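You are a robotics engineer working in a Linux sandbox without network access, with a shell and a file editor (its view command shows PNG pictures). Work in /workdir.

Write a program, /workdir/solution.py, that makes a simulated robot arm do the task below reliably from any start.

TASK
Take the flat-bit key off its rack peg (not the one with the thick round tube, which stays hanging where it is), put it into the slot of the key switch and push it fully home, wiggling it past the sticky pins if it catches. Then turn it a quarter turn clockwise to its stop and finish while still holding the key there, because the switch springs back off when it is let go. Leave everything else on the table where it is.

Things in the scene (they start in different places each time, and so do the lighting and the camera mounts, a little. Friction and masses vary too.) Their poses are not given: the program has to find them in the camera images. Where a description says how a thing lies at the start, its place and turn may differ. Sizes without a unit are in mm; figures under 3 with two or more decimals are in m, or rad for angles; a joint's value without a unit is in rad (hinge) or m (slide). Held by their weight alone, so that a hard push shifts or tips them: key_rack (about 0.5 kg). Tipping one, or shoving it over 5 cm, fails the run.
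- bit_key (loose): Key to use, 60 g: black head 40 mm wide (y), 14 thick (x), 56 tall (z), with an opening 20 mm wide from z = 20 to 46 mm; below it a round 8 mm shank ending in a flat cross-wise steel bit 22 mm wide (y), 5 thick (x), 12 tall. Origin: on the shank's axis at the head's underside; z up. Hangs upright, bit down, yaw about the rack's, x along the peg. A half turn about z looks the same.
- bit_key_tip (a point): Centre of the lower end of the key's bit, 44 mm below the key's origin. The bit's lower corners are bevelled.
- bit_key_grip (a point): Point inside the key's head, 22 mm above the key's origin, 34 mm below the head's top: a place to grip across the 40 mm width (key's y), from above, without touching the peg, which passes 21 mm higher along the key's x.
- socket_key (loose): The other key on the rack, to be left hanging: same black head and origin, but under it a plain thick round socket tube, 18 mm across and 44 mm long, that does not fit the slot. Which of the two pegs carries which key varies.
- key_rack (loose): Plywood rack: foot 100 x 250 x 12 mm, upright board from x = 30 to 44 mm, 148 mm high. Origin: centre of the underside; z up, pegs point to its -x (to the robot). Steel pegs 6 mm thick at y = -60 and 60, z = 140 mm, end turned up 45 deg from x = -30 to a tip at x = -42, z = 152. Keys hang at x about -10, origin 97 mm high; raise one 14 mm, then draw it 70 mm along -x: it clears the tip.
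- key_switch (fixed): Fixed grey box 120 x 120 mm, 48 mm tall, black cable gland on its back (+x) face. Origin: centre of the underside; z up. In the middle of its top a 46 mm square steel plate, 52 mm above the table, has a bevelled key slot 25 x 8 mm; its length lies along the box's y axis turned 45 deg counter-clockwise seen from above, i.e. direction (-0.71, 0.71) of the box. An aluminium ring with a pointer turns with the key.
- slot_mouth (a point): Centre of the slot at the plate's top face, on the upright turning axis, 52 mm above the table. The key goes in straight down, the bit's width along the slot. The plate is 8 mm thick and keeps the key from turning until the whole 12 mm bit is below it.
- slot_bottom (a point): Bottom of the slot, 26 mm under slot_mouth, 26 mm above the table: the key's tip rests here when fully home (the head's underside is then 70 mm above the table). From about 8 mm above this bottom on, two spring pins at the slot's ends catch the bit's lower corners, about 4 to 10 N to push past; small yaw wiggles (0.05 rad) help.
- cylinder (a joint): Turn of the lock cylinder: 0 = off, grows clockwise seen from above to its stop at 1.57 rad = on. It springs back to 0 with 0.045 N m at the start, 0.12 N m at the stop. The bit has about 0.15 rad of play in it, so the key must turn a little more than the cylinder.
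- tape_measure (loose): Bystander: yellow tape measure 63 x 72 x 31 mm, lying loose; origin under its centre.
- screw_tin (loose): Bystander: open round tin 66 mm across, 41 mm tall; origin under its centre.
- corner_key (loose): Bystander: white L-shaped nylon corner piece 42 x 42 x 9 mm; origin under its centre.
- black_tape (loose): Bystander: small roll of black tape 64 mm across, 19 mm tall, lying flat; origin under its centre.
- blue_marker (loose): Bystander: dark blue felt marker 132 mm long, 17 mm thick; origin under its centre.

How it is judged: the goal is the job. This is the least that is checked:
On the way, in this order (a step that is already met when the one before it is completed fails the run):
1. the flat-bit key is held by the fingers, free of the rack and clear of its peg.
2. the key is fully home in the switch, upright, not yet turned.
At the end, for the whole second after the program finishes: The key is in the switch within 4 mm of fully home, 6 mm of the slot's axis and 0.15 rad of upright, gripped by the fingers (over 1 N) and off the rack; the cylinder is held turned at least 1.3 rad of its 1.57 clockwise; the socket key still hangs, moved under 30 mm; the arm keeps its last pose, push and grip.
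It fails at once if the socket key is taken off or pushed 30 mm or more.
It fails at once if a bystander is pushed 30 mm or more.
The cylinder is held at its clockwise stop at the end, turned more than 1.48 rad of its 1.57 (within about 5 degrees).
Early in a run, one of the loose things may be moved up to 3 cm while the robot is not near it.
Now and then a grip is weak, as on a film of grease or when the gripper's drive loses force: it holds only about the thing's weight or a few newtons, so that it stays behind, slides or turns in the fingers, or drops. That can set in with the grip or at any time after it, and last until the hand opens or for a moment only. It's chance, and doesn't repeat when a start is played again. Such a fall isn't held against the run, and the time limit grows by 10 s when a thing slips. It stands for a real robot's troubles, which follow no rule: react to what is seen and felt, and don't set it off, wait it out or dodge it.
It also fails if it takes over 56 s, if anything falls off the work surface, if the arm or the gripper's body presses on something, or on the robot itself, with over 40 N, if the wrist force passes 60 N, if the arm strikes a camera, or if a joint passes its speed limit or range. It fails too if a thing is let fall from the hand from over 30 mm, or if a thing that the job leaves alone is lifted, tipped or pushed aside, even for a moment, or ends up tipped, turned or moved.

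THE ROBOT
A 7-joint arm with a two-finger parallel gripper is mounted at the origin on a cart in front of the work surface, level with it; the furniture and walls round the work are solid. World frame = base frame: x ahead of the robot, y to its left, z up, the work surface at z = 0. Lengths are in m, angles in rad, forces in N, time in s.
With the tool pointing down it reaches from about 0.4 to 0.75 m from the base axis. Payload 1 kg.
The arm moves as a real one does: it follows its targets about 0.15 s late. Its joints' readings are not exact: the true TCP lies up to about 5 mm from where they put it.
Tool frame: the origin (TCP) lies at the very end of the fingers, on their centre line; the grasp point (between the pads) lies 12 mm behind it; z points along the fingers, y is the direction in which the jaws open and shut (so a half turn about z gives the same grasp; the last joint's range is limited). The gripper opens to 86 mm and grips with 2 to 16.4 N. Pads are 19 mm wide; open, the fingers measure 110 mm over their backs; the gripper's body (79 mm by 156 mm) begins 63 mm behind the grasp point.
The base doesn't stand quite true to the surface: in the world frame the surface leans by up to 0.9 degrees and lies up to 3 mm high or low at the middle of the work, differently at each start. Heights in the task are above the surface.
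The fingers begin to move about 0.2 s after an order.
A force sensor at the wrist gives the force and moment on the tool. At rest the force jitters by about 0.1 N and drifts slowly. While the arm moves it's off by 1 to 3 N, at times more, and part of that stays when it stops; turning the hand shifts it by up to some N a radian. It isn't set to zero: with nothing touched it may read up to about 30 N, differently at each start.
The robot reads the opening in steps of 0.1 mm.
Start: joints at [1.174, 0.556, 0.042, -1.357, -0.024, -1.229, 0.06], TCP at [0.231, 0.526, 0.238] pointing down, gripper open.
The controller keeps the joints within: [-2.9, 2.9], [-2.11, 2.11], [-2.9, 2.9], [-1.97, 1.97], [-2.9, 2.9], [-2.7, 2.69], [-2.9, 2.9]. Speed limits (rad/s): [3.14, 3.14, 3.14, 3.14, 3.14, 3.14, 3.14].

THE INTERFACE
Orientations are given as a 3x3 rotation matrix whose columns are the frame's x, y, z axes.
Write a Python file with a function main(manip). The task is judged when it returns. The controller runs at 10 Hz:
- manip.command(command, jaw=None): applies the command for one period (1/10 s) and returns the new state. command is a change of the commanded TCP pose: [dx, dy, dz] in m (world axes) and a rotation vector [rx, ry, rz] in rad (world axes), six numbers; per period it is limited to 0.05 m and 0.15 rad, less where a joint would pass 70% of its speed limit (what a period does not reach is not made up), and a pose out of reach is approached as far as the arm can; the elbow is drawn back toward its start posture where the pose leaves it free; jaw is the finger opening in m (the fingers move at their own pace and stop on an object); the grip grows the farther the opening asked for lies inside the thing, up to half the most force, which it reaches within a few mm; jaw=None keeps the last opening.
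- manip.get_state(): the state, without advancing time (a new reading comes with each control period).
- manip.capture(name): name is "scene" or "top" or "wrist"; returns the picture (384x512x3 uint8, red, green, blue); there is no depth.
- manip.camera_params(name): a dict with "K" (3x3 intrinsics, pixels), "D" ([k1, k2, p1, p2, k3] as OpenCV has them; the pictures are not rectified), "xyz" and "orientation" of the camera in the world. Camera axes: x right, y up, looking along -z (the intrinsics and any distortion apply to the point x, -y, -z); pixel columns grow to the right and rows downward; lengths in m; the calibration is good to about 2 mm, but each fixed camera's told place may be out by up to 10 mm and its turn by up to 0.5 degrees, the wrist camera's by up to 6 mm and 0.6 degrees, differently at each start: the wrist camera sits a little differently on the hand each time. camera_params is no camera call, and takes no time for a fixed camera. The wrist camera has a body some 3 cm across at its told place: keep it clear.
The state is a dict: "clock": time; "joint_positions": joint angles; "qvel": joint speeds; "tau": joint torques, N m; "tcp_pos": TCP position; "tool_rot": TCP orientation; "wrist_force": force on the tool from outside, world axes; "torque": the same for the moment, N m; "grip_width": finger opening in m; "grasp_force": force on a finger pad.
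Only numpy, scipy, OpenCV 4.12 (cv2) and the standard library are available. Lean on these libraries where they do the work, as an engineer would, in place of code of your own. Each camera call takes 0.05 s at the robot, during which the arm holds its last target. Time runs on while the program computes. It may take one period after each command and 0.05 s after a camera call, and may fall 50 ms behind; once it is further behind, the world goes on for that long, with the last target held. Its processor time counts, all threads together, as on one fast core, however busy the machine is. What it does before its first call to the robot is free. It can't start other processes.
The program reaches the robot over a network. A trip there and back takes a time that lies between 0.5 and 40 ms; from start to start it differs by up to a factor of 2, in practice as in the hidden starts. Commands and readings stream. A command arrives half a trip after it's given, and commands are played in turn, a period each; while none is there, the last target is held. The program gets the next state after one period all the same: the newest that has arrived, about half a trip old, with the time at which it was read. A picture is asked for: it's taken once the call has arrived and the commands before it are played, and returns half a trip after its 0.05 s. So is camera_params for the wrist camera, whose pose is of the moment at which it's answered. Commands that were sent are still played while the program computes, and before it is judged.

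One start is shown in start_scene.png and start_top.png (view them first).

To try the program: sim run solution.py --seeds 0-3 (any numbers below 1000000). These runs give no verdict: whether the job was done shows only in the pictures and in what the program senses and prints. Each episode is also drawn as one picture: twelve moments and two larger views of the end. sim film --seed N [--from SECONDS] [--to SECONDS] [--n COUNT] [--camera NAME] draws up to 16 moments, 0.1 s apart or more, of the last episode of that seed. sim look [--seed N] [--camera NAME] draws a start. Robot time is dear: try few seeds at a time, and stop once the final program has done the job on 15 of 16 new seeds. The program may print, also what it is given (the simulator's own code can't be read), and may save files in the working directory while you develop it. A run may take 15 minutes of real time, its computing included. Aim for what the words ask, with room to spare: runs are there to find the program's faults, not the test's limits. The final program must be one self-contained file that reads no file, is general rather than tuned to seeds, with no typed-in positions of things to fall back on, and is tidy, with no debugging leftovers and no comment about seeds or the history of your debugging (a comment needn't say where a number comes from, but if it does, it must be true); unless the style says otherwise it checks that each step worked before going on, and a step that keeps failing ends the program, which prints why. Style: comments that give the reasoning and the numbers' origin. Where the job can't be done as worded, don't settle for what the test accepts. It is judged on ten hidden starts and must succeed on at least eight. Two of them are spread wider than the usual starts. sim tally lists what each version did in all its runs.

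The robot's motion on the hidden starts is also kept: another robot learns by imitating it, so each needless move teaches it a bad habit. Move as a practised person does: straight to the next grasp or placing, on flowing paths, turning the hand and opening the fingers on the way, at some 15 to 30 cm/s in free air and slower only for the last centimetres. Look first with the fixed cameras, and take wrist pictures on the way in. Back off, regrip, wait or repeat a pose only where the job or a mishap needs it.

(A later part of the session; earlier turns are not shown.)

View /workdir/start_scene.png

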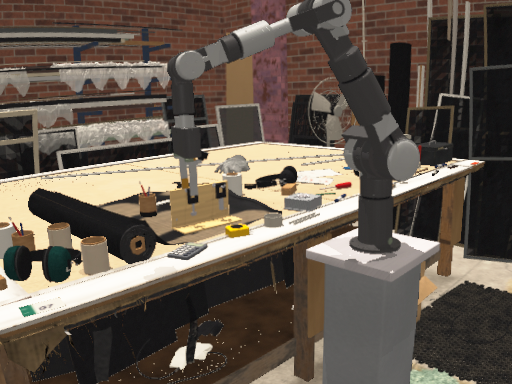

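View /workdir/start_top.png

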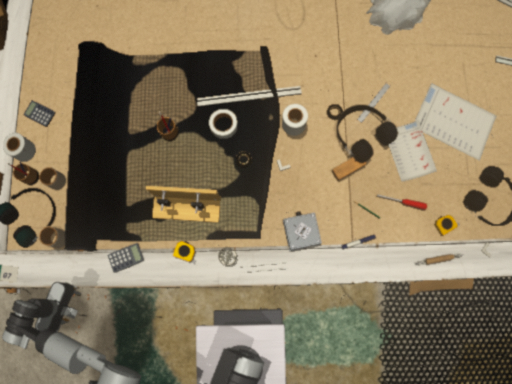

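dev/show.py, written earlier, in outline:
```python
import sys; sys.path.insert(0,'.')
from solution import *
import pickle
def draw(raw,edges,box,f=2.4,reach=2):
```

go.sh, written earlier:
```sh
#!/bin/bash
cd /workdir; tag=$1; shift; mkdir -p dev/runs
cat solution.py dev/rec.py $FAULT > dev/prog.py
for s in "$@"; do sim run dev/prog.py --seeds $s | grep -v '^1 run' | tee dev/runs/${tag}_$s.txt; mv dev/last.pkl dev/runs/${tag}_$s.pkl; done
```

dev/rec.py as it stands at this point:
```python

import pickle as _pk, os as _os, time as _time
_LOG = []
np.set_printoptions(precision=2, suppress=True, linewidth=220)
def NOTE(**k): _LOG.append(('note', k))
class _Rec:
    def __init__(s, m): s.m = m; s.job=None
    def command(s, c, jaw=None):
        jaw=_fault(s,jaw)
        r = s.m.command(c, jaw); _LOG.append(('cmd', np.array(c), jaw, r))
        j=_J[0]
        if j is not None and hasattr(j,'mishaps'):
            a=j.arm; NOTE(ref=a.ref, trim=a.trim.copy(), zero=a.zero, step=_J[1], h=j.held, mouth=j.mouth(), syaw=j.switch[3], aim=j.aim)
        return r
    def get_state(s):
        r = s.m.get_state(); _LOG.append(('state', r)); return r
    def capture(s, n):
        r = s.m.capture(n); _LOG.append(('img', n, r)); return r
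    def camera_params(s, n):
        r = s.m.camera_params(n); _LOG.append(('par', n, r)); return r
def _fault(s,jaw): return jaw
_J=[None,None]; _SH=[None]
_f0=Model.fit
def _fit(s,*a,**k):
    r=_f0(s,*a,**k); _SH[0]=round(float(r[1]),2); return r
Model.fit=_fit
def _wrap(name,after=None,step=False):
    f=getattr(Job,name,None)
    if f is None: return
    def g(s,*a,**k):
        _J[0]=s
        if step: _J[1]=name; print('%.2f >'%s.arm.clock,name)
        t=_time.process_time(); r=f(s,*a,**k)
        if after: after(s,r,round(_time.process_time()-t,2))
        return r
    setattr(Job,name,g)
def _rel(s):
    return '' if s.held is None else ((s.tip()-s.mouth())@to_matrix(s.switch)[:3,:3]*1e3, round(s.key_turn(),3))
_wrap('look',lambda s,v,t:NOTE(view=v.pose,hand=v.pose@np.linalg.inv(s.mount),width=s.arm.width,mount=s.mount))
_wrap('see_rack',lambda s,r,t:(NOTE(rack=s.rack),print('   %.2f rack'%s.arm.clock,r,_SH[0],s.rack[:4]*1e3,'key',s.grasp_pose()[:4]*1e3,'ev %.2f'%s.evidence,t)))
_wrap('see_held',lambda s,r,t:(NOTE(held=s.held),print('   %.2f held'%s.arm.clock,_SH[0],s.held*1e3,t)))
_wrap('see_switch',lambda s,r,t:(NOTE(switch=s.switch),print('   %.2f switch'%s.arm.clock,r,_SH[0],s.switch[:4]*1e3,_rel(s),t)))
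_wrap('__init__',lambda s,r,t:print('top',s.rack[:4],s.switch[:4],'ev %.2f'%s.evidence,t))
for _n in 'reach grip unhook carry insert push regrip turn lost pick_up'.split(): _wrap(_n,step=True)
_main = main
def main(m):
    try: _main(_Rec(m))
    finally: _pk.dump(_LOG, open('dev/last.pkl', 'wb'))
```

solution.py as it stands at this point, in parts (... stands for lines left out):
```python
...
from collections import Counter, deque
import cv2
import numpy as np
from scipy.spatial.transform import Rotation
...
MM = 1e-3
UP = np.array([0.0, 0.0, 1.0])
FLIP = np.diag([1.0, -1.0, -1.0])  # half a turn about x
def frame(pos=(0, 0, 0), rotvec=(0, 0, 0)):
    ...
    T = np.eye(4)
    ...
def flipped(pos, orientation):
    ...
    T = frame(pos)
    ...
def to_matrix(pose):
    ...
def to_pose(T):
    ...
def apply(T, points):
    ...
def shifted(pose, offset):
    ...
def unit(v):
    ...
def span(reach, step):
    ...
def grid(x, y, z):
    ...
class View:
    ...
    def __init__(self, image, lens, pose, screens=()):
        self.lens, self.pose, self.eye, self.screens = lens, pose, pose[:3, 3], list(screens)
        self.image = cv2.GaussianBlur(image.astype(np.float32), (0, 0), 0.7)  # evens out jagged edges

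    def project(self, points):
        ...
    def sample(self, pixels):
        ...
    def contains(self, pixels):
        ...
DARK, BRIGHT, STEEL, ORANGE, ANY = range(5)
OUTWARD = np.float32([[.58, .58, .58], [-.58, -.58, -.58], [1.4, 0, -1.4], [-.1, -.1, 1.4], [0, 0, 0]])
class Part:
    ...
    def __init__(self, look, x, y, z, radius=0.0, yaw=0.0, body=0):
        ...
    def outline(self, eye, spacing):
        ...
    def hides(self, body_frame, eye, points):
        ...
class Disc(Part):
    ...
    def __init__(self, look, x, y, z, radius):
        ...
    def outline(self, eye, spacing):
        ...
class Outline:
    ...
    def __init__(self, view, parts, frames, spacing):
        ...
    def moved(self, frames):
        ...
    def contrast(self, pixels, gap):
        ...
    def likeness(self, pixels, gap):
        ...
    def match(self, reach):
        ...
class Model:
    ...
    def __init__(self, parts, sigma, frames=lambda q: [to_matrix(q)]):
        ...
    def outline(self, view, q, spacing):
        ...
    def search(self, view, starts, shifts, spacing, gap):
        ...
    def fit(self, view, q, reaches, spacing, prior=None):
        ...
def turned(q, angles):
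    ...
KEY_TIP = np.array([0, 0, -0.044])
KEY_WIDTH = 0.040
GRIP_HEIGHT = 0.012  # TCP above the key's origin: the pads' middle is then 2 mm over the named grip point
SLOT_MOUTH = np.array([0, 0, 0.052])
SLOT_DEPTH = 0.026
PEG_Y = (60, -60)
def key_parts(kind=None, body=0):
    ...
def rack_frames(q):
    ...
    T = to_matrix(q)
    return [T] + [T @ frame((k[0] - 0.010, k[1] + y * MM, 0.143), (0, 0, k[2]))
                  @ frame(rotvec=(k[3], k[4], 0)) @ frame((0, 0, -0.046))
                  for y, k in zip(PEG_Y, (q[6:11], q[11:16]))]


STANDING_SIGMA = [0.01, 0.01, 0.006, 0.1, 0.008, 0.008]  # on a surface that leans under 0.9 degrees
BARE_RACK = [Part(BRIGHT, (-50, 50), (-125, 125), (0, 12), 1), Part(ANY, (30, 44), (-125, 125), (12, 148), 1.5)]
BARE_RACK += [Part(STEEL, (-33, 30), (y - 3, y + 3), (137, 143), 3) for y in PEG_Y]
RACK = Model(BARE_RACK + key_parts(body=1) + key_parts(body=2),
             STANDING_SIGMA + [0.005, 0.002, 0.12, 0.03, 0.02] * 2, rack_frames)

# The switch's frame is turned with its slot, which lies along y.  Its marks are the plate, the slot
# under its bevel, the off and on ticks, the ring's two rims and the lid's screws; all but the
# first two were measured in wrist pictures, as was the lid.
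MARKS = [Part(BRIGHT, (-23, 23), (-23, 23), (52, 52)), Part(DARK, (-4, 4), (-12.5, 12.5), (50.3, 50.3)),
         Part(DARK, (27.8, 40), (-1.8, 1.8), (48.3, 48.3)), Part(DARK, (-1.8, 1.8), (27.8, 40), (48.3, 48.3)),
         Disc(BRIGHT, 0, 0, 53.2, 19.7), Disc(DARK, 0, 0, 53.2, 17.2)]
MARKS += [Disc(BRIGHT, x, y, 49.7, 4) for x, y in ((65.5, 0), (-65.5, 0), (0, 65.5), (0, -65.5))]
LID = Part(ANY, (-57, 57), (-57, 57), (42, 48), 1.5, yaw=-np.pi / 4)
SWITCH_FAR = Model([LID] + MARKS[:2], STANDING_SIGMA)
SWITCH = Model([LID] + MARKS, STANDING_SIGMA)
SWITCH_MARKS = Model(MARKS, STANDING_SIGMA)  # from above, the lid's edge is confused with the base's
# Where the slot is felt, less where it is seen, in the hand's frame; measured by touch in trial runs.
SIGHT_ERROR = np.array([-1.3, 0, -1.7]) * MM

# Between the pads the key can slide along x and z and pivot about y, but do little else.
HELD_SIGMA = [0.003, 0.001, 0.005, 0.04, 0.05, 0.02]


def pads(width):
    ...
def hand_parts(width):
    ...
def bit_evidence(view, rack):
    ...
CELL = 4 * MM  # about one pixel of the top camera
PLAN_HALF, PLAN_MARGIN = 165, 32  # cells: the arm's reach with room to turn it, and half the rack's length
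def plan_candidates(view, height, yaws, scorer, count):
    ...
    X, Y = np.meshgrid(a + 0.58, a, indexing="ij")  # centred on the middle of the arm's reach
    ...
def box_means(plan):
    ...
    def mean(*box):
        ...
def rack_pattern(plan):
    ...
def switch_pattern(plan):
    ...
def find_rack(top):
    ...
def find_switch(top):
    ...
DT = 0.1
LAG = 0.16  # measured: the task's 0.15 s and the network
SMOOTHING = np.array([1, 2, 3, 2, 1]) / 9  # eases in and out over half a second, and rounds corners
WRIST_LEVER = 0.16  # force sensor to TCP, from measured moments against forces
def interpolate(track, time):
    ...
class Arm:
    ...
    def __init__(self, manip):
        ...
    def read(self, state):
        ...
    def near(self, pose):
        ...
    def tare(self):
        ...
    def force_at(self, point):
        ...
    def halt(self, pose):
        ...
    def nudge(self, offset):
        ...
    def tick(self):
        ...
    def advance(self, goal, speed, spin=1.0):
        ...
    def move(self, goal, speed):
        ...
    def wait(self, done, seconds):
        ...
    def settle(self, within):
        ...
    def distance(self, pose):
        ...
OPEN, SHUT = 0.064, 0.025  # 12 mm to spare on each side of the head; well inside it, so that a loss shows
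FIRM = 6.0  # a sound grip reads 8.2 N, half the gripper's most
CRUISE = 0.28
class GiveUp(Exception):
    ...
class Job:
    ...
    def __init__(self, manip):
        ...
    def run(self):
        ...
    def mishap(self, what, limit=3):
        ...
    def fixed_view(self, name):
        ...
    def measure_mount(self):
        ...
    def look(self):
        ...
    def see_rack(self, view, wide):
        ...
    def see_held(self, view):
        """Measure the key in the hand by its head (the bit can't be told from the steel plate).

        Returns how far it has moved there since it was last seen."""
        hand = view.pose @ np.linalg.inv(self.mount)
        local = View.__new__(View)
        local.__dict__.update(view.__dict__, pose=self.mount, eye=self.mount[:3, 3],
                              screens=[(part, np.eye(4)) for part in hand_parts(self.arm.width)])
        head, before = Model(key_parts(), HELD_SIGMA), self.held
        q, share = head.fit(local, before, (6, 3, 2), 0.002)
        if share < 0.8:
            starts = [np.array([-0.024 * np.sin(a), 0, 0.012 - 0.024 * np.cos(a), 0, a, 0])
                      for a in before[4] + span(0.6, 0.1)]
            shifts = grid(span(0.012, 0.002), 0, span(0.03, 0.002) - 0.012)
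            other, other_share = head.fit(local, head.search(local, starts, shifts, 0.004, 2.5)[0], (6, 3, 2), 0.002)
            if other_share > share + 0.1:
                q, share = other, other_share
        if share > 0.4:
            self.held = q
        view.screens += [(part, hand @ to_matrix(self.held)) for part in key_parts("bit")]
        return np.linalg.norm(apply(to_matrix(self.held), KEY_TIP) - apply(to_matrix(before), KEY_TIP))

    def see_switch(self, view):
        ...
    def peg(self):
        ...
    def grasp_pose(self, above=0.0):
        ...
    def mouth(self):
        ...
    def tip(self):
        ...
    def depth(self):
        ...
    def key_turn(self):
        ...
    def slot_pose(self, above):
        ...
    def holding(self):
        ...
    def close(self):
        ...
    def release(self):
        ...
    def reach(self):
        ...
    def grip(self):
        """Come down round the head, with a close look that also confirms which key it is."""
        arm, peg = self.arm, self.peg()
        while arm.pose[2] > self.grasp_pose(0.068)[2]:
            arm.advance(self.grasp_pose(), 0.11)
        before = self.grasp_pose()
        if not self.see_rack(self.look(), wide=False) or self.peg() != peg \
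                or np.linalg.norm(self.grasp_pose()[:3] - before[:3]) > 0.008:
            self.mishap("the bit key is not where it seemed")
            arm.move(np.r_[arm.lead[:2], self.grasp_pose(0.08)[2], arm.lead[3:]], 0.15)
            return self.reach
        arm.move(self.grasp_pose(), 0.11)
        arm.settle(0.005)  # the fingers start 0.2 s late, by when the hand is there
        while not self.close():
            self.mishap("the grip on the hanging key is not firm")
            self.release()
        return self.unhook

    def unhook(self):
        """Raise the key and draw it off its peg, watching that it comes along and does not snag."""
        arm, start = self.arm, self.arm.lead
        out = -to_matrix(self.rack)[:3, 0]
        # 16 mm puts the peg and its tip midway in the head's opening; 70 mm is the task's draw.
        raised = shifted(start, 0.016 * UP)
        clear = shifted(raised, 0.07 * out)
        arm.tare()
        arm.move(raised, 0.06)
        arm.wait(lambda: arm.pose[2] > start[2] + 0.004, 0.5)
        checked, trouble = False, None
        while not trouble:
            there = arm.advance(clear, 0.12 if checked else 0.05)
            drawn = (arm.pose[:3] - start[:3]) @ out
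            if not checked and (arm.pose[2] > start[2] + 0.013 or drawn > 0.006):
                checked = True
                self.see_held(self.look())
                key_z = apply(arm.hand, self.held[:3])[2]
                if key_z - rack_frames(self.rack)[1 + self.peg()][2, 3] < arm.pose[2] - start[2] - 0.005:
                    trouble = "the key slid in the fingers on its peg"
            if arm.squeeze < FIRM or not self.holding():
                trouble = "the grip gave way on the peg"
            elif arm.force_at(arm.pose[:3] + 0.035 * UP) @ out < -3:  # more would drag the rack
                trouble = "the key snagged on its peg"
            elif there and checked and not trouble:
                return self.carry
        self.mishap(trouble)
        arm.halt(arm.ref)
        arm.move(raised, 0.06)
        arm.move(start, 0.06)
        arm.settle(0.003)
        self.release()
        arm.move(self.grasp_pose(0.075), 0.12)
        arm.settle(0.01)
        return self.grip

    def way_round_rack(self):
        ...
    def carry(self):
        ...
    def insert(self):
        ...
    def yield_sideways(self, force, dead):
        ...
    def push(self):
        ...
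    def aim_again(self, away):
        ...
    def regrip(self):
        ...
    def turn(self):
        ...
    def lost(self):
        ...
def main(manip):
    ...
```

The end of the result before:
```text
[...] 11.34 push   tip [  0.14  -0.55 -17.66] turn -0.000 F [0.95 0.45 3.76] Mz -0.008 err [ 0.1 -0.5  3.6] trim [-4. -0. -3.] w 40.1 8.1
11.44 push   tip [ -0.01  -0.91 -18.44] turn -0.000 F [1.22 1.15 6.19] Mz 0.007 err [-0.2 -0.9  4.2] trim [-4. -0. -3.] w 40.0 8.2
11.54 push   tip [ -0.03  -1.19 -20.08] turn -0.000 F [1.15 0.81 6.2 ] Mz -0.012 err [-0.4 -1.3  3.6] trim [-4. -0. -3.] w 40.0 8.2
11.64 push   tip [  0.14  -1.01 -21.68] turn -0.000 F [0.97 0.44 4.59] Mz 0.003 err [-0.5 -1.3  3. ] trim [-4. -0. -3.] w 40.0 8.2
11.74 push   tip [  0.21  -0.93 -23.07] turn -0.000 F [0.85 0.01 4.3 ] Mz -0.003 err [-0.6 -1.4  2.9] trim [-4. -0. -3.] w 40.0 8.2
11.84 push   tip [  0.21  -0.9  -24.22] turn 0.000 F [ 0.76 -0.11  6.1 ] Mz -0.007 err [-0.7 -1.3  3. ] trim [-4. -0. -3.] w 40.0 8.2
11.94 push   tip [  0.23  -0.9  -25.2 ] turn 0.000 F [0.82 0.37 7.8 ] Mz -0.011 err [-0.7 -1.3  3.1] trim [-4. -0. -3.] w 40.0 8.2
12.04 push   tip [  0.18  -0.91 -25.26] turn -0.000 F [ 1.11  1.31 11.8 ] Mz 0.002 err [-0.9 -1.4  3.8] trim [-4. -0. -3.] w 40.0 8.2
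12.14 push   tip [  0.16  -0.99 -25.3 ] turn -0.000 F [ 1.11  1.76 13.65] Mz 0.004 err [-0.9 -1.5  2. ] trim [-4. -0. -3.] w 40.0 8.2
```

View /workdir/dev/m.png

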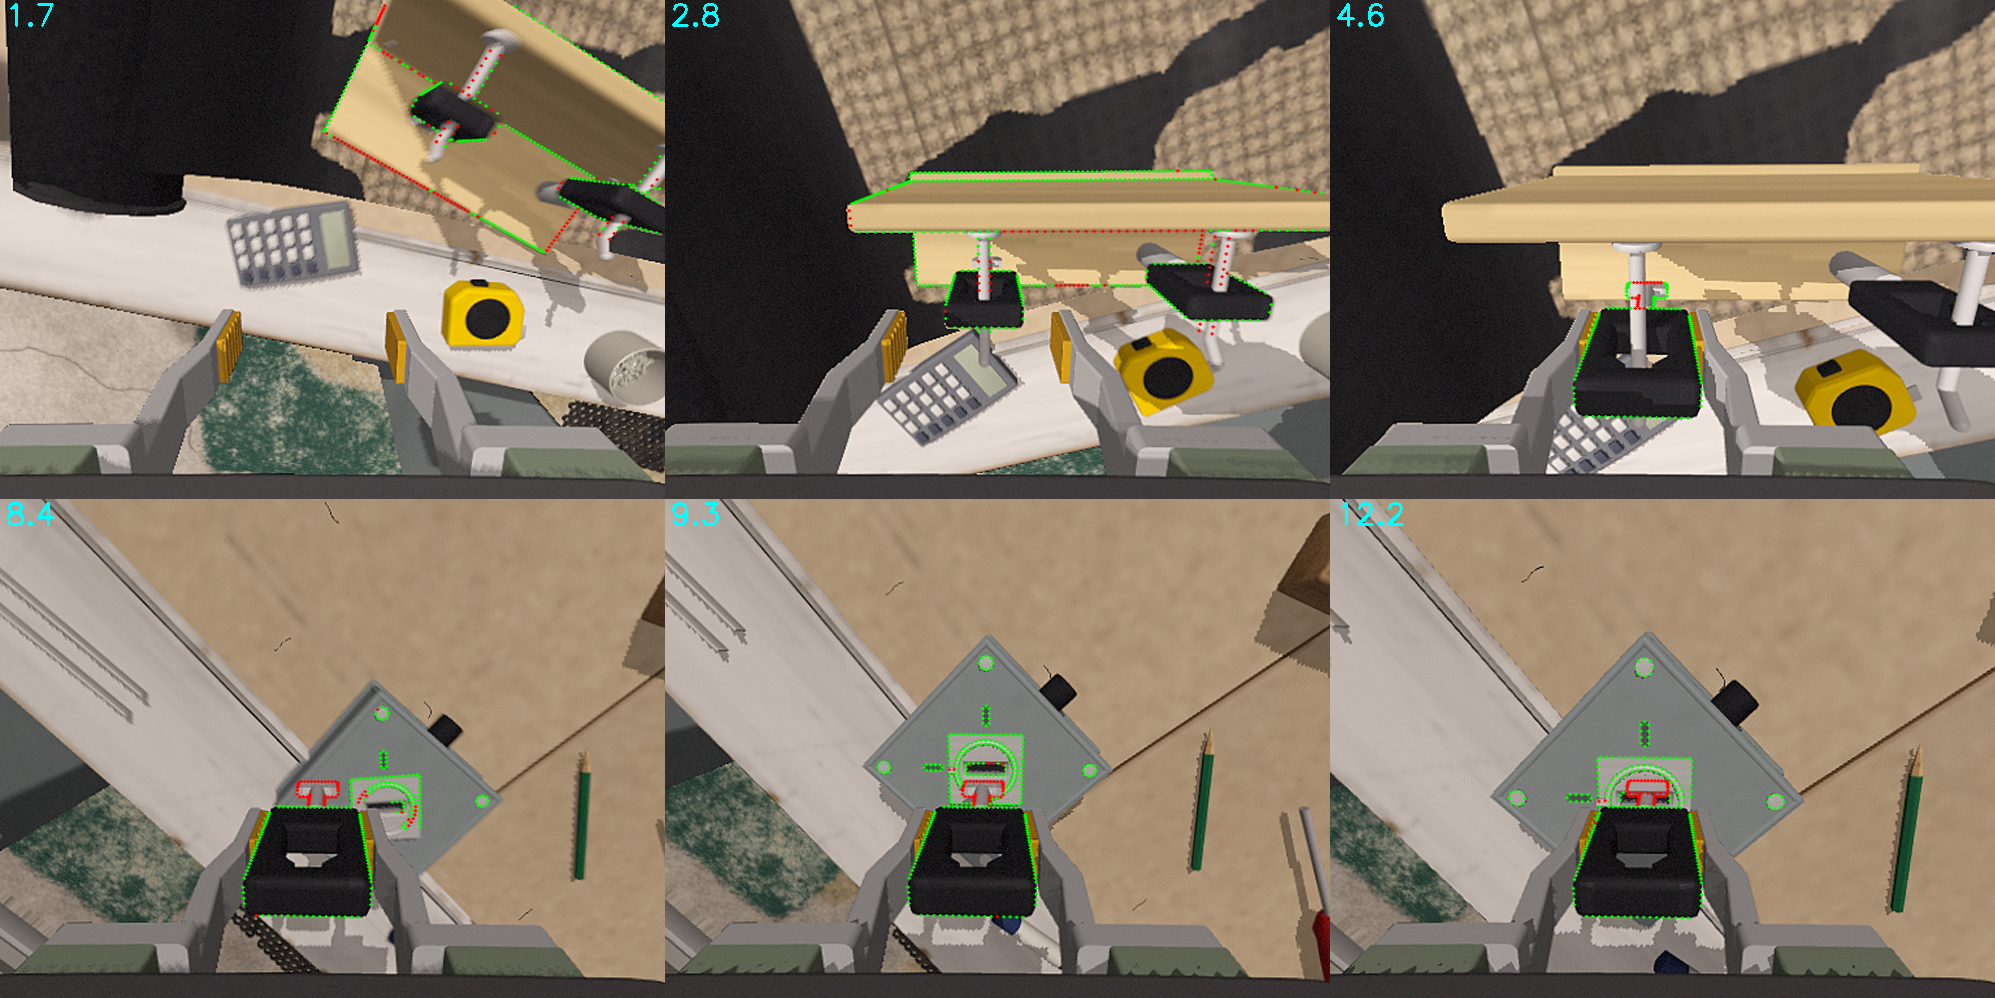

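```bash
cd /workdir; cat > dev/t6.py <<'E'
from show import *
ims=[]
for n in ('b_11','b_3','a_0'):
    s=shots(n)[1]; q=s['rack'].copy()
    if n=='a_0': q[4:]=0
    print(n,q*1e3)
    for k in range(3):
        q,f=RACK.fit(s['v'],q,(5,3,2),.004,prior=np.r_[q[:4],np.zeros(12)]); print('   ',q*1e3,f)
    ims.append(draw(s['raw'],[RACK.outline(s['v'],q,.002)],(0,110,512,170),3.6))
cv2.imwrite('dev/m.png',np.vstack(ims))
E
python3 dev/t6.py
```

View /workdir/dev/m.png

```text
b_11 [ 526.78  273.39  -10.98 -288.36   -5.86   -9.84   -3.01    0.01   -8.38    0.07    4.17    1.48   -2.44    8.06   -7.38    2.46]
    [ 526.77  273.42  -11.17 -288.33   -5.79   -9.53   -3.08    0.02   -9.15   -0.02    3.7     1.4    -2.54    8.78   -7.42    1.86] 0.8078703703703703
    [ 526.77  273.44  -11.19 -288.34   -5.78   -9.46   -3.08    0.01   -9.08   -0.1     3.61    1.38   -2.56    8.89   -7.48    1.72] 0.8078703703703703
    [ 526.77  273.44  -11.17 -288.34   -5.78   -9.48   -3.08    0.01   -8.58   -0.18    3.45    1.39   -2.55    8.74   -7.25    1.8 ] 0.8078703703703703
b_3 [574.   222.51  -4.93  39.31  -9.76   6.63  -3.     0.83  19.98   9.76   7.04   0.79   0.03   3.05  -2.11   3.8 ]
    [574.   222.51  -4.92  39.32  -9.75   6.6   -2.99   0.83  19.81   9.46   7.23   0.79   0.02   2.63  -2.04   3.75] 0.8404761904761905
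    [574.   222.51  -4.92  39.32  -9.75   6.62  -2.99   0.83  19.95   9.6    7.23   0.78   0.02   2.82  -2.1    3.77] 0.8404761904761905
    [574.   222.51  -4.92  39.31  -9.74   6.62  -3.     0.83  19.86   9.48   7.19   0.79   0.03   2.9   -2.16   3.73] 0.8404761904761905
a_0 [ 613.51  111.87    1.3  -295.98    0.      0.      0.      0.      0.      0.      0.      0.      0.      0.      0.      0.  ]
    [ 613.52  111.88    1.28 -295.95    7.8     1.9     0.64   -0.09   15.23   -1.06   -8.94   -0.56   -2.35   -3.41    7.43   -1.46] 0.7517899761336515
    [ 613.51  111.81    1.38 -296.09    7.87    1.96    0.67   -0.1    14.93   -0.35   -8.59   -0.54   -2.27   -3.89    7.47   -1.13] 0.7440191387559809
    [ 613.5   111.71    1.52 -296.39    7.84    2.37    0.72   -0.07   16.05   -0.01   -7.88   -0.48   -2.12   -3.67    7.19   -0.74] 0.7344497607655502
```

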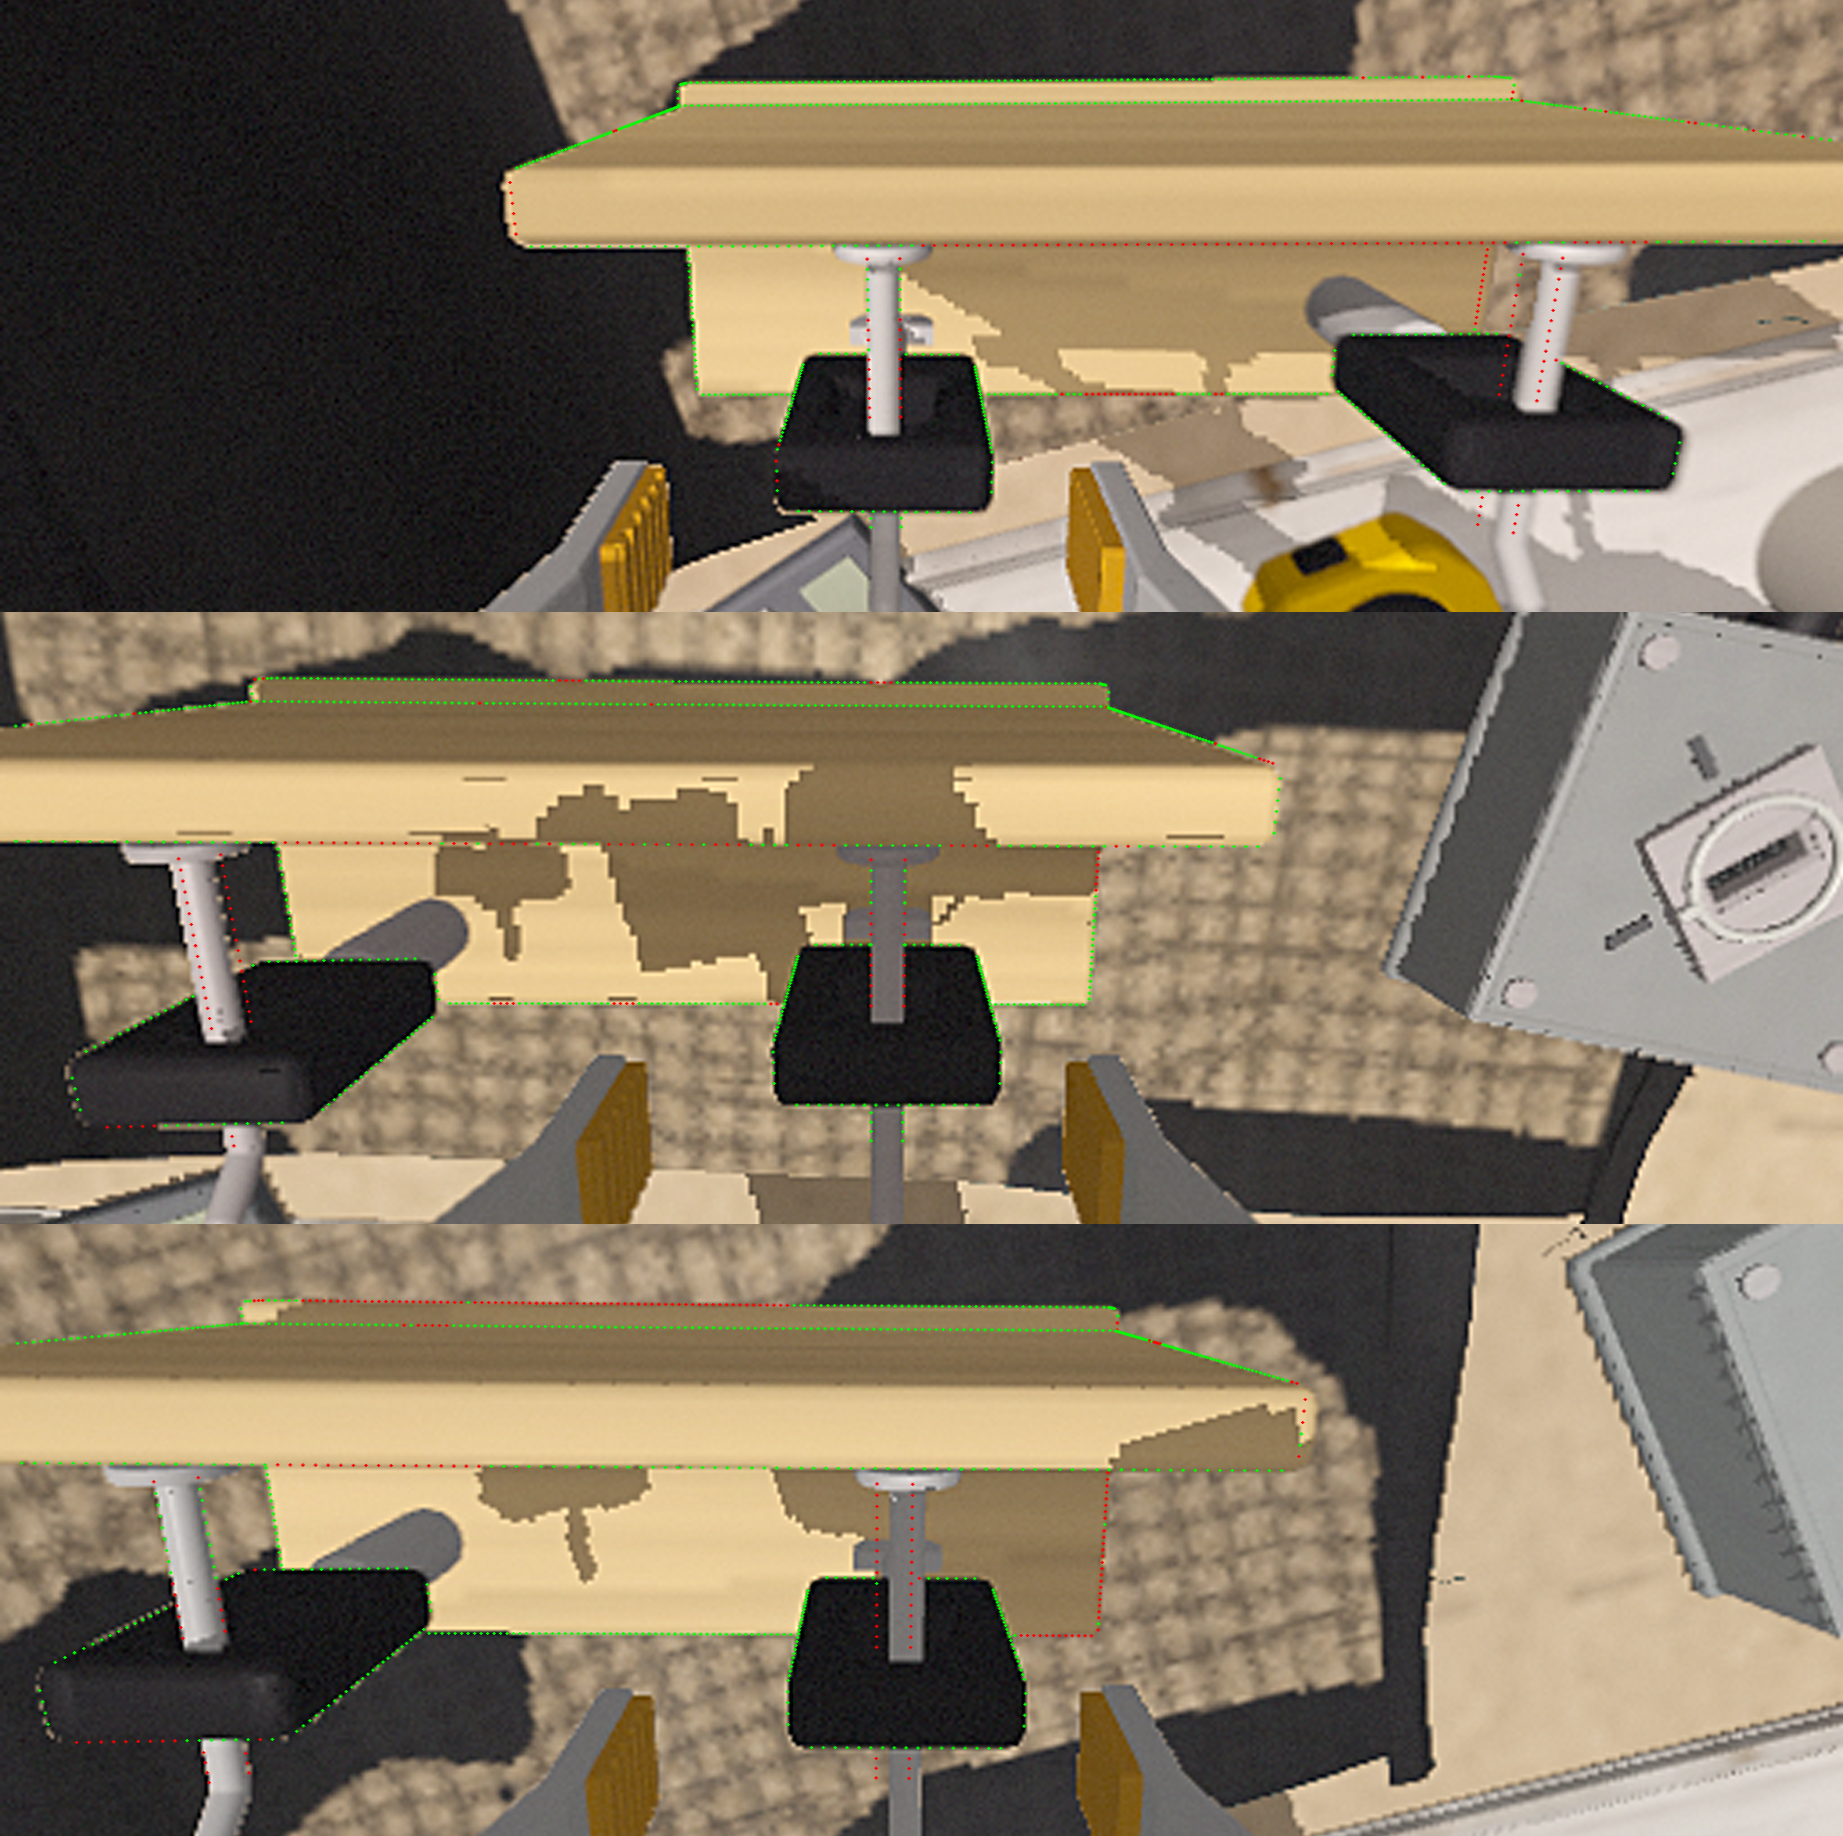

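```bash
cd /workdir; cat > dev/t6.py <<'E'
from show import *
import solution
def truth(n):
    L=pickle.load(open('dev/runs/%s.pkl'%n,'rb'))
    s=[e[3] for e in L if e[0]=='cmd' and e[3]['grasp_force']>5][0]
    return apply(flipped(s['tcp_pos'],s['tool_rot']),shots(n)[2]['held'][:3])
for look in (STEEL,ANY,BRIGHT):
 for hl,r in ((125,1.5),(125,3),(124,1.5),(123,1.5),(122,1.5)):
  B=[Part(BRIGHT, (-50, 50), (-125, 125), (0, 12), 1), Part(ANY, (30, 44), (-hl, hl), (12, 148), r)]+[Part(look, (-33, 30), (y - 3, y + 3), (137, 143), 3) for y in PEG_Y]
  M=Model(B+key_parts(body=1)+key_parts(body=2),RACK.sigma,rack_frames); o=[]
  for n,peg in (('b_11',1),('b_3',2),('a_0',2)):
    s=shots(n)[1]; q=s['rack'].copy(); q[4:]=0
    q,f=M.fit(s['v'],q,(8,5,3,2),.004); o+=[(rack_frames(q)[peg][:3,3]-truth(n))*1e3,round(float(f),2)]
  print(look,hl,r,*o)
E
python3 dev/t6.py
```

```text
2 125 1.5 [-0.77  1.   -3.33] 0.81 [-0.95  0.11  1.47] 0.84 [-0.36  0.08 -0.69] 0.74
2 125 3 [-0.88  1.07 -3.66] 0.81 [-0.79  0.12  2.04] 0.82 [-0.19  0.05 -0.07] 0.73
2 124 1.5 [-0.8   1.03 -3.42] 0.77 [-0.88  0.11  1.71] 0.82 [-0.25  0.07 -0.27] 0.73
2 123 1.5 [-0.91  1.08 -3.72] 0.8 [-0.82  0.11  1.93] 0.81 [-0.19  0.06 -0.03] 0.73
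2 122 1.5 [-0.78  1.02 -3.25] 0.82 [-0.77  0.11  2.26] 0.82 [-0.14  0.05  0.15] 0.72
4 125 1.5 [-0.11  0.78 -0.95] 0.81 [-0.82  0.11  1.98] 0.85 [-0.21  0.06 -0.12] 0.78
4 125 3 [-0.03  0.74 -0.65] 0.76 [-0.55  0.12  2.97] 0.87 [-0.07  0.02  0.37] 0.76
4 124 1.5 [-0.07  0.75 -0.8 ] 0.79 [-0.71  0.12  2.41] 0.85 [0.   0.01 0.66] 0.8
4 123 1.5 [-0.01  0.74 -0.56] 0.77 [-0.63  0.12  2.68] 0.84 [-0.02  0.02  0.58] 0.78
4 122 1.5 [-0.11  0.77 -0.81] 0.8 [-0.5   0.11  3.22] 0.85 [ 0.06 -0.01  0.88] 0.78
1 125 1.5 [-0.19  0.82 -1.24] 0.81 [-0.7   0.09  2.44] 0.84 [-0.27  0.08 -0.35] 0.76
1 125 3 [-0.18  0.81 -1.17] 0.8 [-0.53  0.1   3.08] 0.86 [-0.15  0.04  0.06] 0.76
1 124 1.5 [-0.17  0.8  -1.16] 0.8 [-0.62  0.09  2.74] 0.84 [-0.15  0.04  0.09] 0.77
1 123 1.5 [-0.16  0.8  -1.01] 0.81 [-0.55  0.1   3.02] 0.85 [-0.17  0.05  0.06] 0.75
1 122 1.5 [-0.24  0.83 -1.29] 0.8 [-0.46  0.11  3.38] 0.85 [0.   0.01 0.68] 0.76
```

```bash
cd /workdir; python3 - <<'E'
s=open('solution.py').read()
def rep(a,b):
    global s
    assert s.count(a)==1,(a,s.count(a)); s=s.replace(a,b)
rep("BARE_RACK += [Part(STEEL,","BARE_RACK += [Part(ANY,")
rep("[-1.3, 0, -1.7]","[-0.8, 0, -1.0]")
rep("""        hand = view.pose @ np.linalg.inv(self.mount)
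        local = View.__new__(View)
        local.__dict__.update(view.__dict__, pose=self.mount, eye=self.mount[:3, 3],
                              screens=[(part, np.eye(4)) for part in hand_parts(self.arm.width)])
""","""        hand = view.pose @ np.linalg.inv(self.mount)
        local = View(view.raw, self.lens, self.mount, [(part, np.eye(4)) for part in hand_parts(self.arm.width)])
""")
rep("        self.image = cv2.Gauss","        self.raw = image\n        self.image = cv2.Gauss")
rep("""            self.release()
        return self.unhook""","""            self.release()
        self.see_held(self.look())
        return self.unhook""")
rep("arm, start = self.arm, self.arm.lead\n","arm, start = self.arm, np.r_[self.arm.pose[:3], self.arm.lead[3:]]\n")
rep("""                self.see_held(self.look())
                key_z = apply(arm.hand, self.held[:3])[2]
                if key_z - rack_frames(self.rack)[1 + self.peg()][2, 3] < arm.pose[2] - start[2] - 0.005:
""","""                if self.see_held(self.look()) > 0.003:
""")
open('solution.py','w').write(s)
E
sed -i 's/^def _rel(s):/def _rel(s):\n    return "" if s.held is None else "%s %.3f"%((s.tip()-s.mouth())@to_matrix(s.switch)[:3,:3]*1e3, s.key_turn())/' dev/rec.py
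dev/go.sh c 1 2 4 5 6 7
```

```text
seed 1: ran (16.7 s, 0.17 s of it while the program computed)
  peaks (forces smoothed over 0.04 s; joint_speed as a share of its limit): {'wrist_N': 12.67, 'joint_speed': 0.33}
  printed:
    top [0.59 0.19 0.   0.27] [ 0.55 -0.19  0.    0.55] ev -0.40 0.2
    0.27 > reach
       2.30 rack True 0.93 [597.86 174.87  -4.95 266.5 ] key [605.75 113.36 104.09 257.74] ev -0.88 0.04
    2.85 > grip
       3.42 rack True 0.86 [598.68 173.18  -2.27 259.35] key [606.77 112.55 106.77 267.69] ev -2.30 0.02
       4.48 held 0.96 [ -0.35   0.09 -12.7   -1.04  22.12   3.06] 0.0
    4.48 > unhook
       5.25 held 0.97 [ -0.41   0.11 -12.81   2.71  25.23   3.79] 0.01
    5.75 > carry
       7.12 held 1.0 [ -0.33   0.09 -12.59  -3.83  20.32   3.22] 0.0
       7.12 switch True 0.96 [ 555.95 -211.14   -1.64  525.88] [28.59 66.27 33.15] 0.048 0.02
    7.62 > insert
       8.29 held 1.0 [ -0.27   0.12 -12.52  -4.95  20.     3.56] 0.0
       8.29 switch True 0.9 [ 555.74 -211.22   -1.17  521.46] [ 1.71  0.08 22.37] -0.005 0.01
    9.09 > push
    9.3 s: the bit caught on the way in
       9.56 held 1.0 [ -0.25   0.09 -12.49  -4.07  19.98   2.66] 0.0
       9.56 switch True 0.95 [ 556.04 -211.18   -1.57  521.95] [-1.8   0.84 -1.04] 0.004 0.0
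    10.46 > push
       12.72 held 1.0 [ -0.09   0.09 -12.52  -3.98  14.28   3.14] 0.01
       12.72 switch True 0.91 [ 556.   -211.26   -1.22  521.44] [  0.06  -0.15 -26.28] -0.001 0.0
    12.72 > turn
       15.39 held 1.0 [  0.16  -0.09 -12.19  15.88  19.68   0.21] 0.01
       15.39 switch True 0.99 [ 556.05 -211.02   -1.24  521.15] [ -0.13  -0.13 -25.72] 1.725 0.0
    15.4 s: the key is held at the stop, turned 1.72 rad
seed 1 drawn, picture: /workdir/pics/film_21_1.png
seed 2: ran (15.17 s, 0.17 s of it while the program computed)
  peaks (forces smoothed over 0.04 s; joint_speed as a share of its limit): {'wrist_N': 13.24, 'joint_speed': 0.4}
  printed:
    top [ 0.61  0.12  0.   -0.27] [ 0.48 -0.29  0.    1.11] ev -0.55 0.21
    0.26 > reach
       2.38 rack True 0.87 [ 595.31  114.43   -0.8  -247.65] key [ 568.75   57.61  107.61 -227.14] ev -1.08 0.04
    2.83 > grip
       3.39 rack True 0.84 [ 595.62  114.     -3.14 -253.34] key [ 568.62   57.27  105.71 -251.06] ev -2.45 0.02
       4.56 held 0.97 [ 0.65 -0.05 -9.02 -1.43  2.22 -0.43] 0.01
    4.56 > unhook
       5.22 held 0.97 [ 0.6  -0.05 -8.97 -4.21  3.82 -0.29] 0.0
    5.72 > carry
       7.47 held 0.98 [ 0.93  0.02 -8.62 -3.87  3.14  1.47] 0.01
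       7.47 switch True 0.98 [ 470.23 -293.42   -5.01 1098.95] [52.72 10.9  36.47] 0.169 0.01
    7.88 > insert
       8.44 held 0.99 [ 1.09 -0.04 -8.44 -2.74  2.39  0.28] 0.0
       8.44 switch True 0.96 [ 470.51 -294.42   -5.54 1101.3 ] [-0.15 -0.64 23.24] 0.006 0.01
    9.34 > push
       11.31 held 0.98 [ 1.07 -0.05 -8.38 -3.68  0.52  0.65] 0.01
       11.31 switch True 0.93 [ 470.4  -294.33   -5.06 1101.59] [  0.33  -0.58 -25.3 ] 0.002 0.0
    11.31 > turn
       13.87 held 1.0 [ 0.46 -0.06 -8.95 -0.    8.39 -0.08] 0.0
       13.87 switch True 0.95 [ 470.36 -294.18   -4.63 1104.07] [  0.02   0.03 -26.03] 1.722 0.0
    13.9 s: the key is held at the stop, turned 1.72 rad
seed 2 drawn, picture: /workdir/pics/film_22_2.png
seed 4: ran (15.17 s, 0.12 s of it while the program computed)
  peaks (forces smoothed over 0.04 s; joint_speed as a share of its limit): {'wrist_N': 11.93, 'joint_speed': 0.36}
  printed:
    top [ 0.61  0.15  0.   -0.27] [ 0.65 -0.11  0.    1.11] ev -0.50 0.2
    0.26 > reach
       2.39 rack True 0.89 [ 613.59  147.     -0.89 -249.15] key [ 592.06   90.83  108.45 -242.99] ev -1.25 0.04
    2.79 > grip
       3.36 rack True 0.87 [ 613.82  145.1    -2.31 -257.12] key [ 591.84   89.25  106.98 -251.95] ev -2.53 0.02
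       4.53 held 0.93 [ 1.4  -0.12 -7.66 -1.74  8.44 -6.24] 0.0
    4.53 > unhook
       5.19 held 0.95 [ 1.47 -0.17 -7.51 -1.42  8.25 -7.6 ] 0.0
    5.69 > carry
       7.26 held 1.0 [ 1.44 -0.17 -7.7   2.04  9.84 -8.3 ] 0.0
       7.26 switch True 0.97 [ 652.24 -116.53    0.2  1102.03] [26.06 59.02 31.92] 0.263 0.02
    7.66 > insert
       8.22 held 1.0 [ 1.47 -0.16 -7.73 -0.74  9.58 -8.49] 0.0
       8.22 switch True 0.92 [ 653.55 -117.11    0.7  1106.08] [ 1.7   1.65 21.55] 0.004 0.0
    9.12 > push
       11.09 held 1.0 [ 1.41 -0.05 -7.55 -2.18  9.2  -3.39] 0.01
       11.09 switch True 0.9 [ 653.8  -116.81    0.6  1108.26] [  0.08  -0.39 -25.84] 0.004 0.0
    11.09 > turn
       13.86 held 1.0 [  2.    -0.29  -3.92  39.94  46.29 -12.21] 0.0
       13.86 switch True 0.96 [ 653.75 -116.54    0.17 1106.18] [ -0.34  -0.33 -24.94] 1.730 0.01
    13.9 s: the key is held at the stop, turned 1.73 rad
seed 4 drawn, picture: /workdir/pics/film_23_4.png
seed 5: ran (14.92 s, 0.18 s of it while the program computed)
  peaks (forces smoothed over 0.04 s; joint_speed as a share of its limit): {'wrist_N': 14.2, 'joint_speed': 0.33}
  printed:
    top [ 0.54  0.17  0.   -0.13] [ 0.58 -0.13  0.    0.71] ev 0.65 0.23
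    0.27 > reach
       1.90 rack True 0.9 [ 545.24  171.34   -0.28 -132.12] key [ 540.21  231.28  109.27 -118.37] ev 1.90 0.04
    2.35 > grip
       2.92 rack True 0.87 [ 545.83  170.18   -0.8  -139.99] key [ 540.87  230.44  108.57 -138.06] ev 3.21 0.02
       3.98 held 0.95 [ 0.44  0.02 -9.62 -1.38  1.13  6.57] 0.01
    3.98 > unhook
       4.75 held 0.96 [ 0.43  0.06 -9.65 -0.91  0.67  7.13] 0.01
    5.25 > carry
       7.22 held 1.0 [ 0.38  0.11 -9.53  8.29  3.06  7.73] 0.0
       7.22 switch True 0.95 [ 576.58 -135.11   -3.88  696.19] [11.55 49.48 36.24] 0.086 0.02
    7.52 > insert
       8.18 held 1.0 [ 0.47  0.11 -9.57 -3.42  0.4   8.  ] 0.0
       8.18 switch True 0.89 [ 577.64 -135.81   -2.72  699.47] [ 1.88 -0.11 21.37] 0.012 0.01
    8.88 > push
       10.95 held 1.0 [ 0.47  0.16 -9.54 -2.94  0.19  9.42] 0.01
       10.95 switch True 0.93 [ 577.73 -135.75   -3.26  698.89] [  0.36  -0.24 -25.86] 0.006 0.0
    10.95 > turn
       13.62 held 1.0 [ 0.58 -0.01 -9.58 16.32 -1.69  4.29] 0.01
       13.62 switch True 0.97 [ 577.79 -135.66   -3.35  699.33] [ -0.12  -0.21 -25.64] 1.722 0.0
    13.6 s: the key is held at the stop, turned 1.72 rad
seed 5 drawn, picture: /workdir/pics/film_24_5.png
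seed 6: ran (36.03 s, 0.13 s of it while the program computed)
  peaks (forces smoothed over 0.04 s; joint_speed as a share of its limit): {'wrist_N': 19.7, 'joint_speed': 0.35}
  printed:
    top [ 0.68  0.05  0.   -0.07] [ 0.5  -0.21  0.    0.47] ev 0.30 0.22
    0.28 > reach
       2.52 rack True 0.96 [672.46  52.82  -1.92 -76.72] key [671.46 113.05 107.16 -67.35] ev 1.46 0.04
    2.92 > grip
       3.48 rack True 0.9 [672.8   51.29  -0.76 -80.47] key [672.11 112.06 108.45 -85.43] ev 2.91 0.02
       4.56 held 0.96 [  0.42  -0.06 -10.87   0.51  17.97   0.55] 0.0
    4.56 > unhook
       5.33 held 0.95 [  0.41  -0.06 -10.86  -0.34  18.67   0.29] 0.01
    5.83 > carry
       7.49 held 0.99 [  0.48   0.02 -10.67   4.38  18.22   1.9 ] 0.0
       7.49 switch True 0.93 [ 492.81 -203.5     1.66  459.37] [35.85 25.85 28.69] 0.071 0.02
    7.79 > insert
       8.66 held 1.0 [  0.48   0.01 -10.74   3.74  17.67   1.33] 0.0
       8.66 switch True 0.94 [ 492.69 -205.15    1.7   461.97] [-1.42  0.22 17.37] 0.008 0.01
    9.46 > push
       11.53 held 0.98 [  0.43   0.06 -10.51   1.41  22.36   2.93] 0.01
       11.53 switch True 0.95 [ 492.63 -205.03    1.69  461.48] [ -0.07  -0.32 -25.84] 0.003 0.0
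    11.53 > turn
       13.70 held 1.0 [  0.41  -0.   -10.68   3.06  20.08   2.05] 0.0
       13.70 switch True 0.99 [ 492.81 -204.88    1.8   459.99] [ -0.08  -0.04 -25.86] 1.601 0.0
    13.7 s: the key slipped in the turn
    13.70 > regrip
    17.2 s: the grip on the standing key is not firm
    17.20 > regrip
       18.27 held 0.97 [ -0.58  -0.16 -11.79   9.19  16.57  -6.73] 0.0
       18.27 switch True 0.94 [ 492.73 -205.05    1.64  461.3 ] [ -0.45   0.06 -25.67] -0.007 0.01
    18.27 > push
       18.73 held 1.0 [ -0.69   0.05 -11.56   8.37  22.09   2.72] 0.0
       18.73 switch True 0.92 [ 492.63 -205.01    1.63  460.89] [ -0.44  -0.1  -25.91] -0.007 0.0
    18.73 > turn
       20.90 held 1.0 [ -0.74   0.01 -11.63   8.79  22.99   2.44] 0.01
       20.90 switch True 0.98 [ 492.77 -204.86    1.82  457.6 ] [  0.06   0.14 -25.97] 1.597 0.0
    20.9 s: the key slipped in the turn
    20.90 > regrip
    24.4 s: the grip on the standing key is not firm
    24.40 > regrip
    26.6 s: the grip on the standing key is not firm
    26.60 > regrip
       28.38 held 0.98 [ -1.31  -0.02 -16.42  -3.34  16.07  -1.08] 0.0
       28.38 switch True 0.94 [ 492.63 -205.11    1.76  462.24] [ -0.25   0.23 -25.59] 0.008 0.01
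    28.38 > push
       29.04 held 0.99 [ -1.69   0.27 -16.09  -2.24  25.33   9.87] 0.0
       29.04 switch True 0.93 [ 492.62 -205.04    1.65  461.27] [ -0.45   0.04 -26.07] 0.006 0.01
    29.04 > turn
       31.21 held 0.98 [ -1.72   0.1  -16.27  -0.63  25.22   4.49] 0.0
       31.21 switch True 0.97 [ 492.81 -204.87    1.84  459.83] [  0.17  -0.17 -26.15] 1.599 0.01
    31.2 s: the key slipped in the turn
    31.21 > regrip
    34.7 s: the grip on the standing key is not firm
    Stopped: the grip on the standing key is not firm, 4 times.
seed 6 drawn, picture: /workdir/pics/film_25_6.png
seed 7: ran (15.07 s, 0.17 s of it while the program computed)
  peaks (forces smoothed over 0.04 s; joint_speed as a share of its limit): {'wrist_N': 13.17, 'joint_speed': 0.36}
  printed:
    top [ 0.63  0.28  0.   -0.16] [ 0.53 -0.18  0.    1.15] ev -0.63 0.21
    0.26 > reach
       2.08 rack True 0.91 [ 621.31  283.57    2.82 -161.65] key [ 603.11  224.55  111.4  -146.13] ev -1.32 0.04
    2.52 > grip
       3.08 rack True 0.82 [ 622.52  282.      2.8  -169.36] key [ 603.77  223.2   111.42 -170.84] ev -2.66 0.02
       4.15 held 0.96 [  0.52   0.16 -11.39  -1.78   2.96   6.07] 0.01
    4.15 > unhook
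       4.92 held 0.97 [  0.54   0.16 -11.33  -3.09   3.46   6.11] 0.0
    5.42 > carry
       7.38 held 1.0 [  0.57   0.24 -11.28  -1.16   3.33   8.14] 0.0
       7.38 switch True 1.0 [ 521.71 -186.61   -1.74 1124.89] [50.97 14.36 34.77] 0.138 0.02
    7.68 > insert
       8.24 held 1.0 [  0.64   0.19 -11.22  -0.07   3.49   6.4 ] 0.01
       8.24 switch True 0.84 [ 521.85 -186.78   -1.92 1127.38] [-0.04 -0.82 22.06] 0.007 0.0
    9.14 > push
       11.10 held 1.0 [  0.69   0.28 -11.15   2.17  -0.58   8.88] 0.01
       11.10 switch True 0.93 [ 521.87 -186.66   -2.17 1125.76] [  0.1   -0.44 -26.11] -0.004 0.0
    11.10 > turn
       13.77 held 1.0 [  0.63   0.19 -11.12  18.56   3.92   7.35] 0.0
       13.77 switch True 0.93 [ 521.71 -185.89   -2.37 1129.52] [ -0.1   -0.16 -25.56] 1.732 0.01
    13.8 s: the key is held at the stop, turned 1.73 rad
seed 7 drawn, picture: /workdir/pics/film_26_7.png
```

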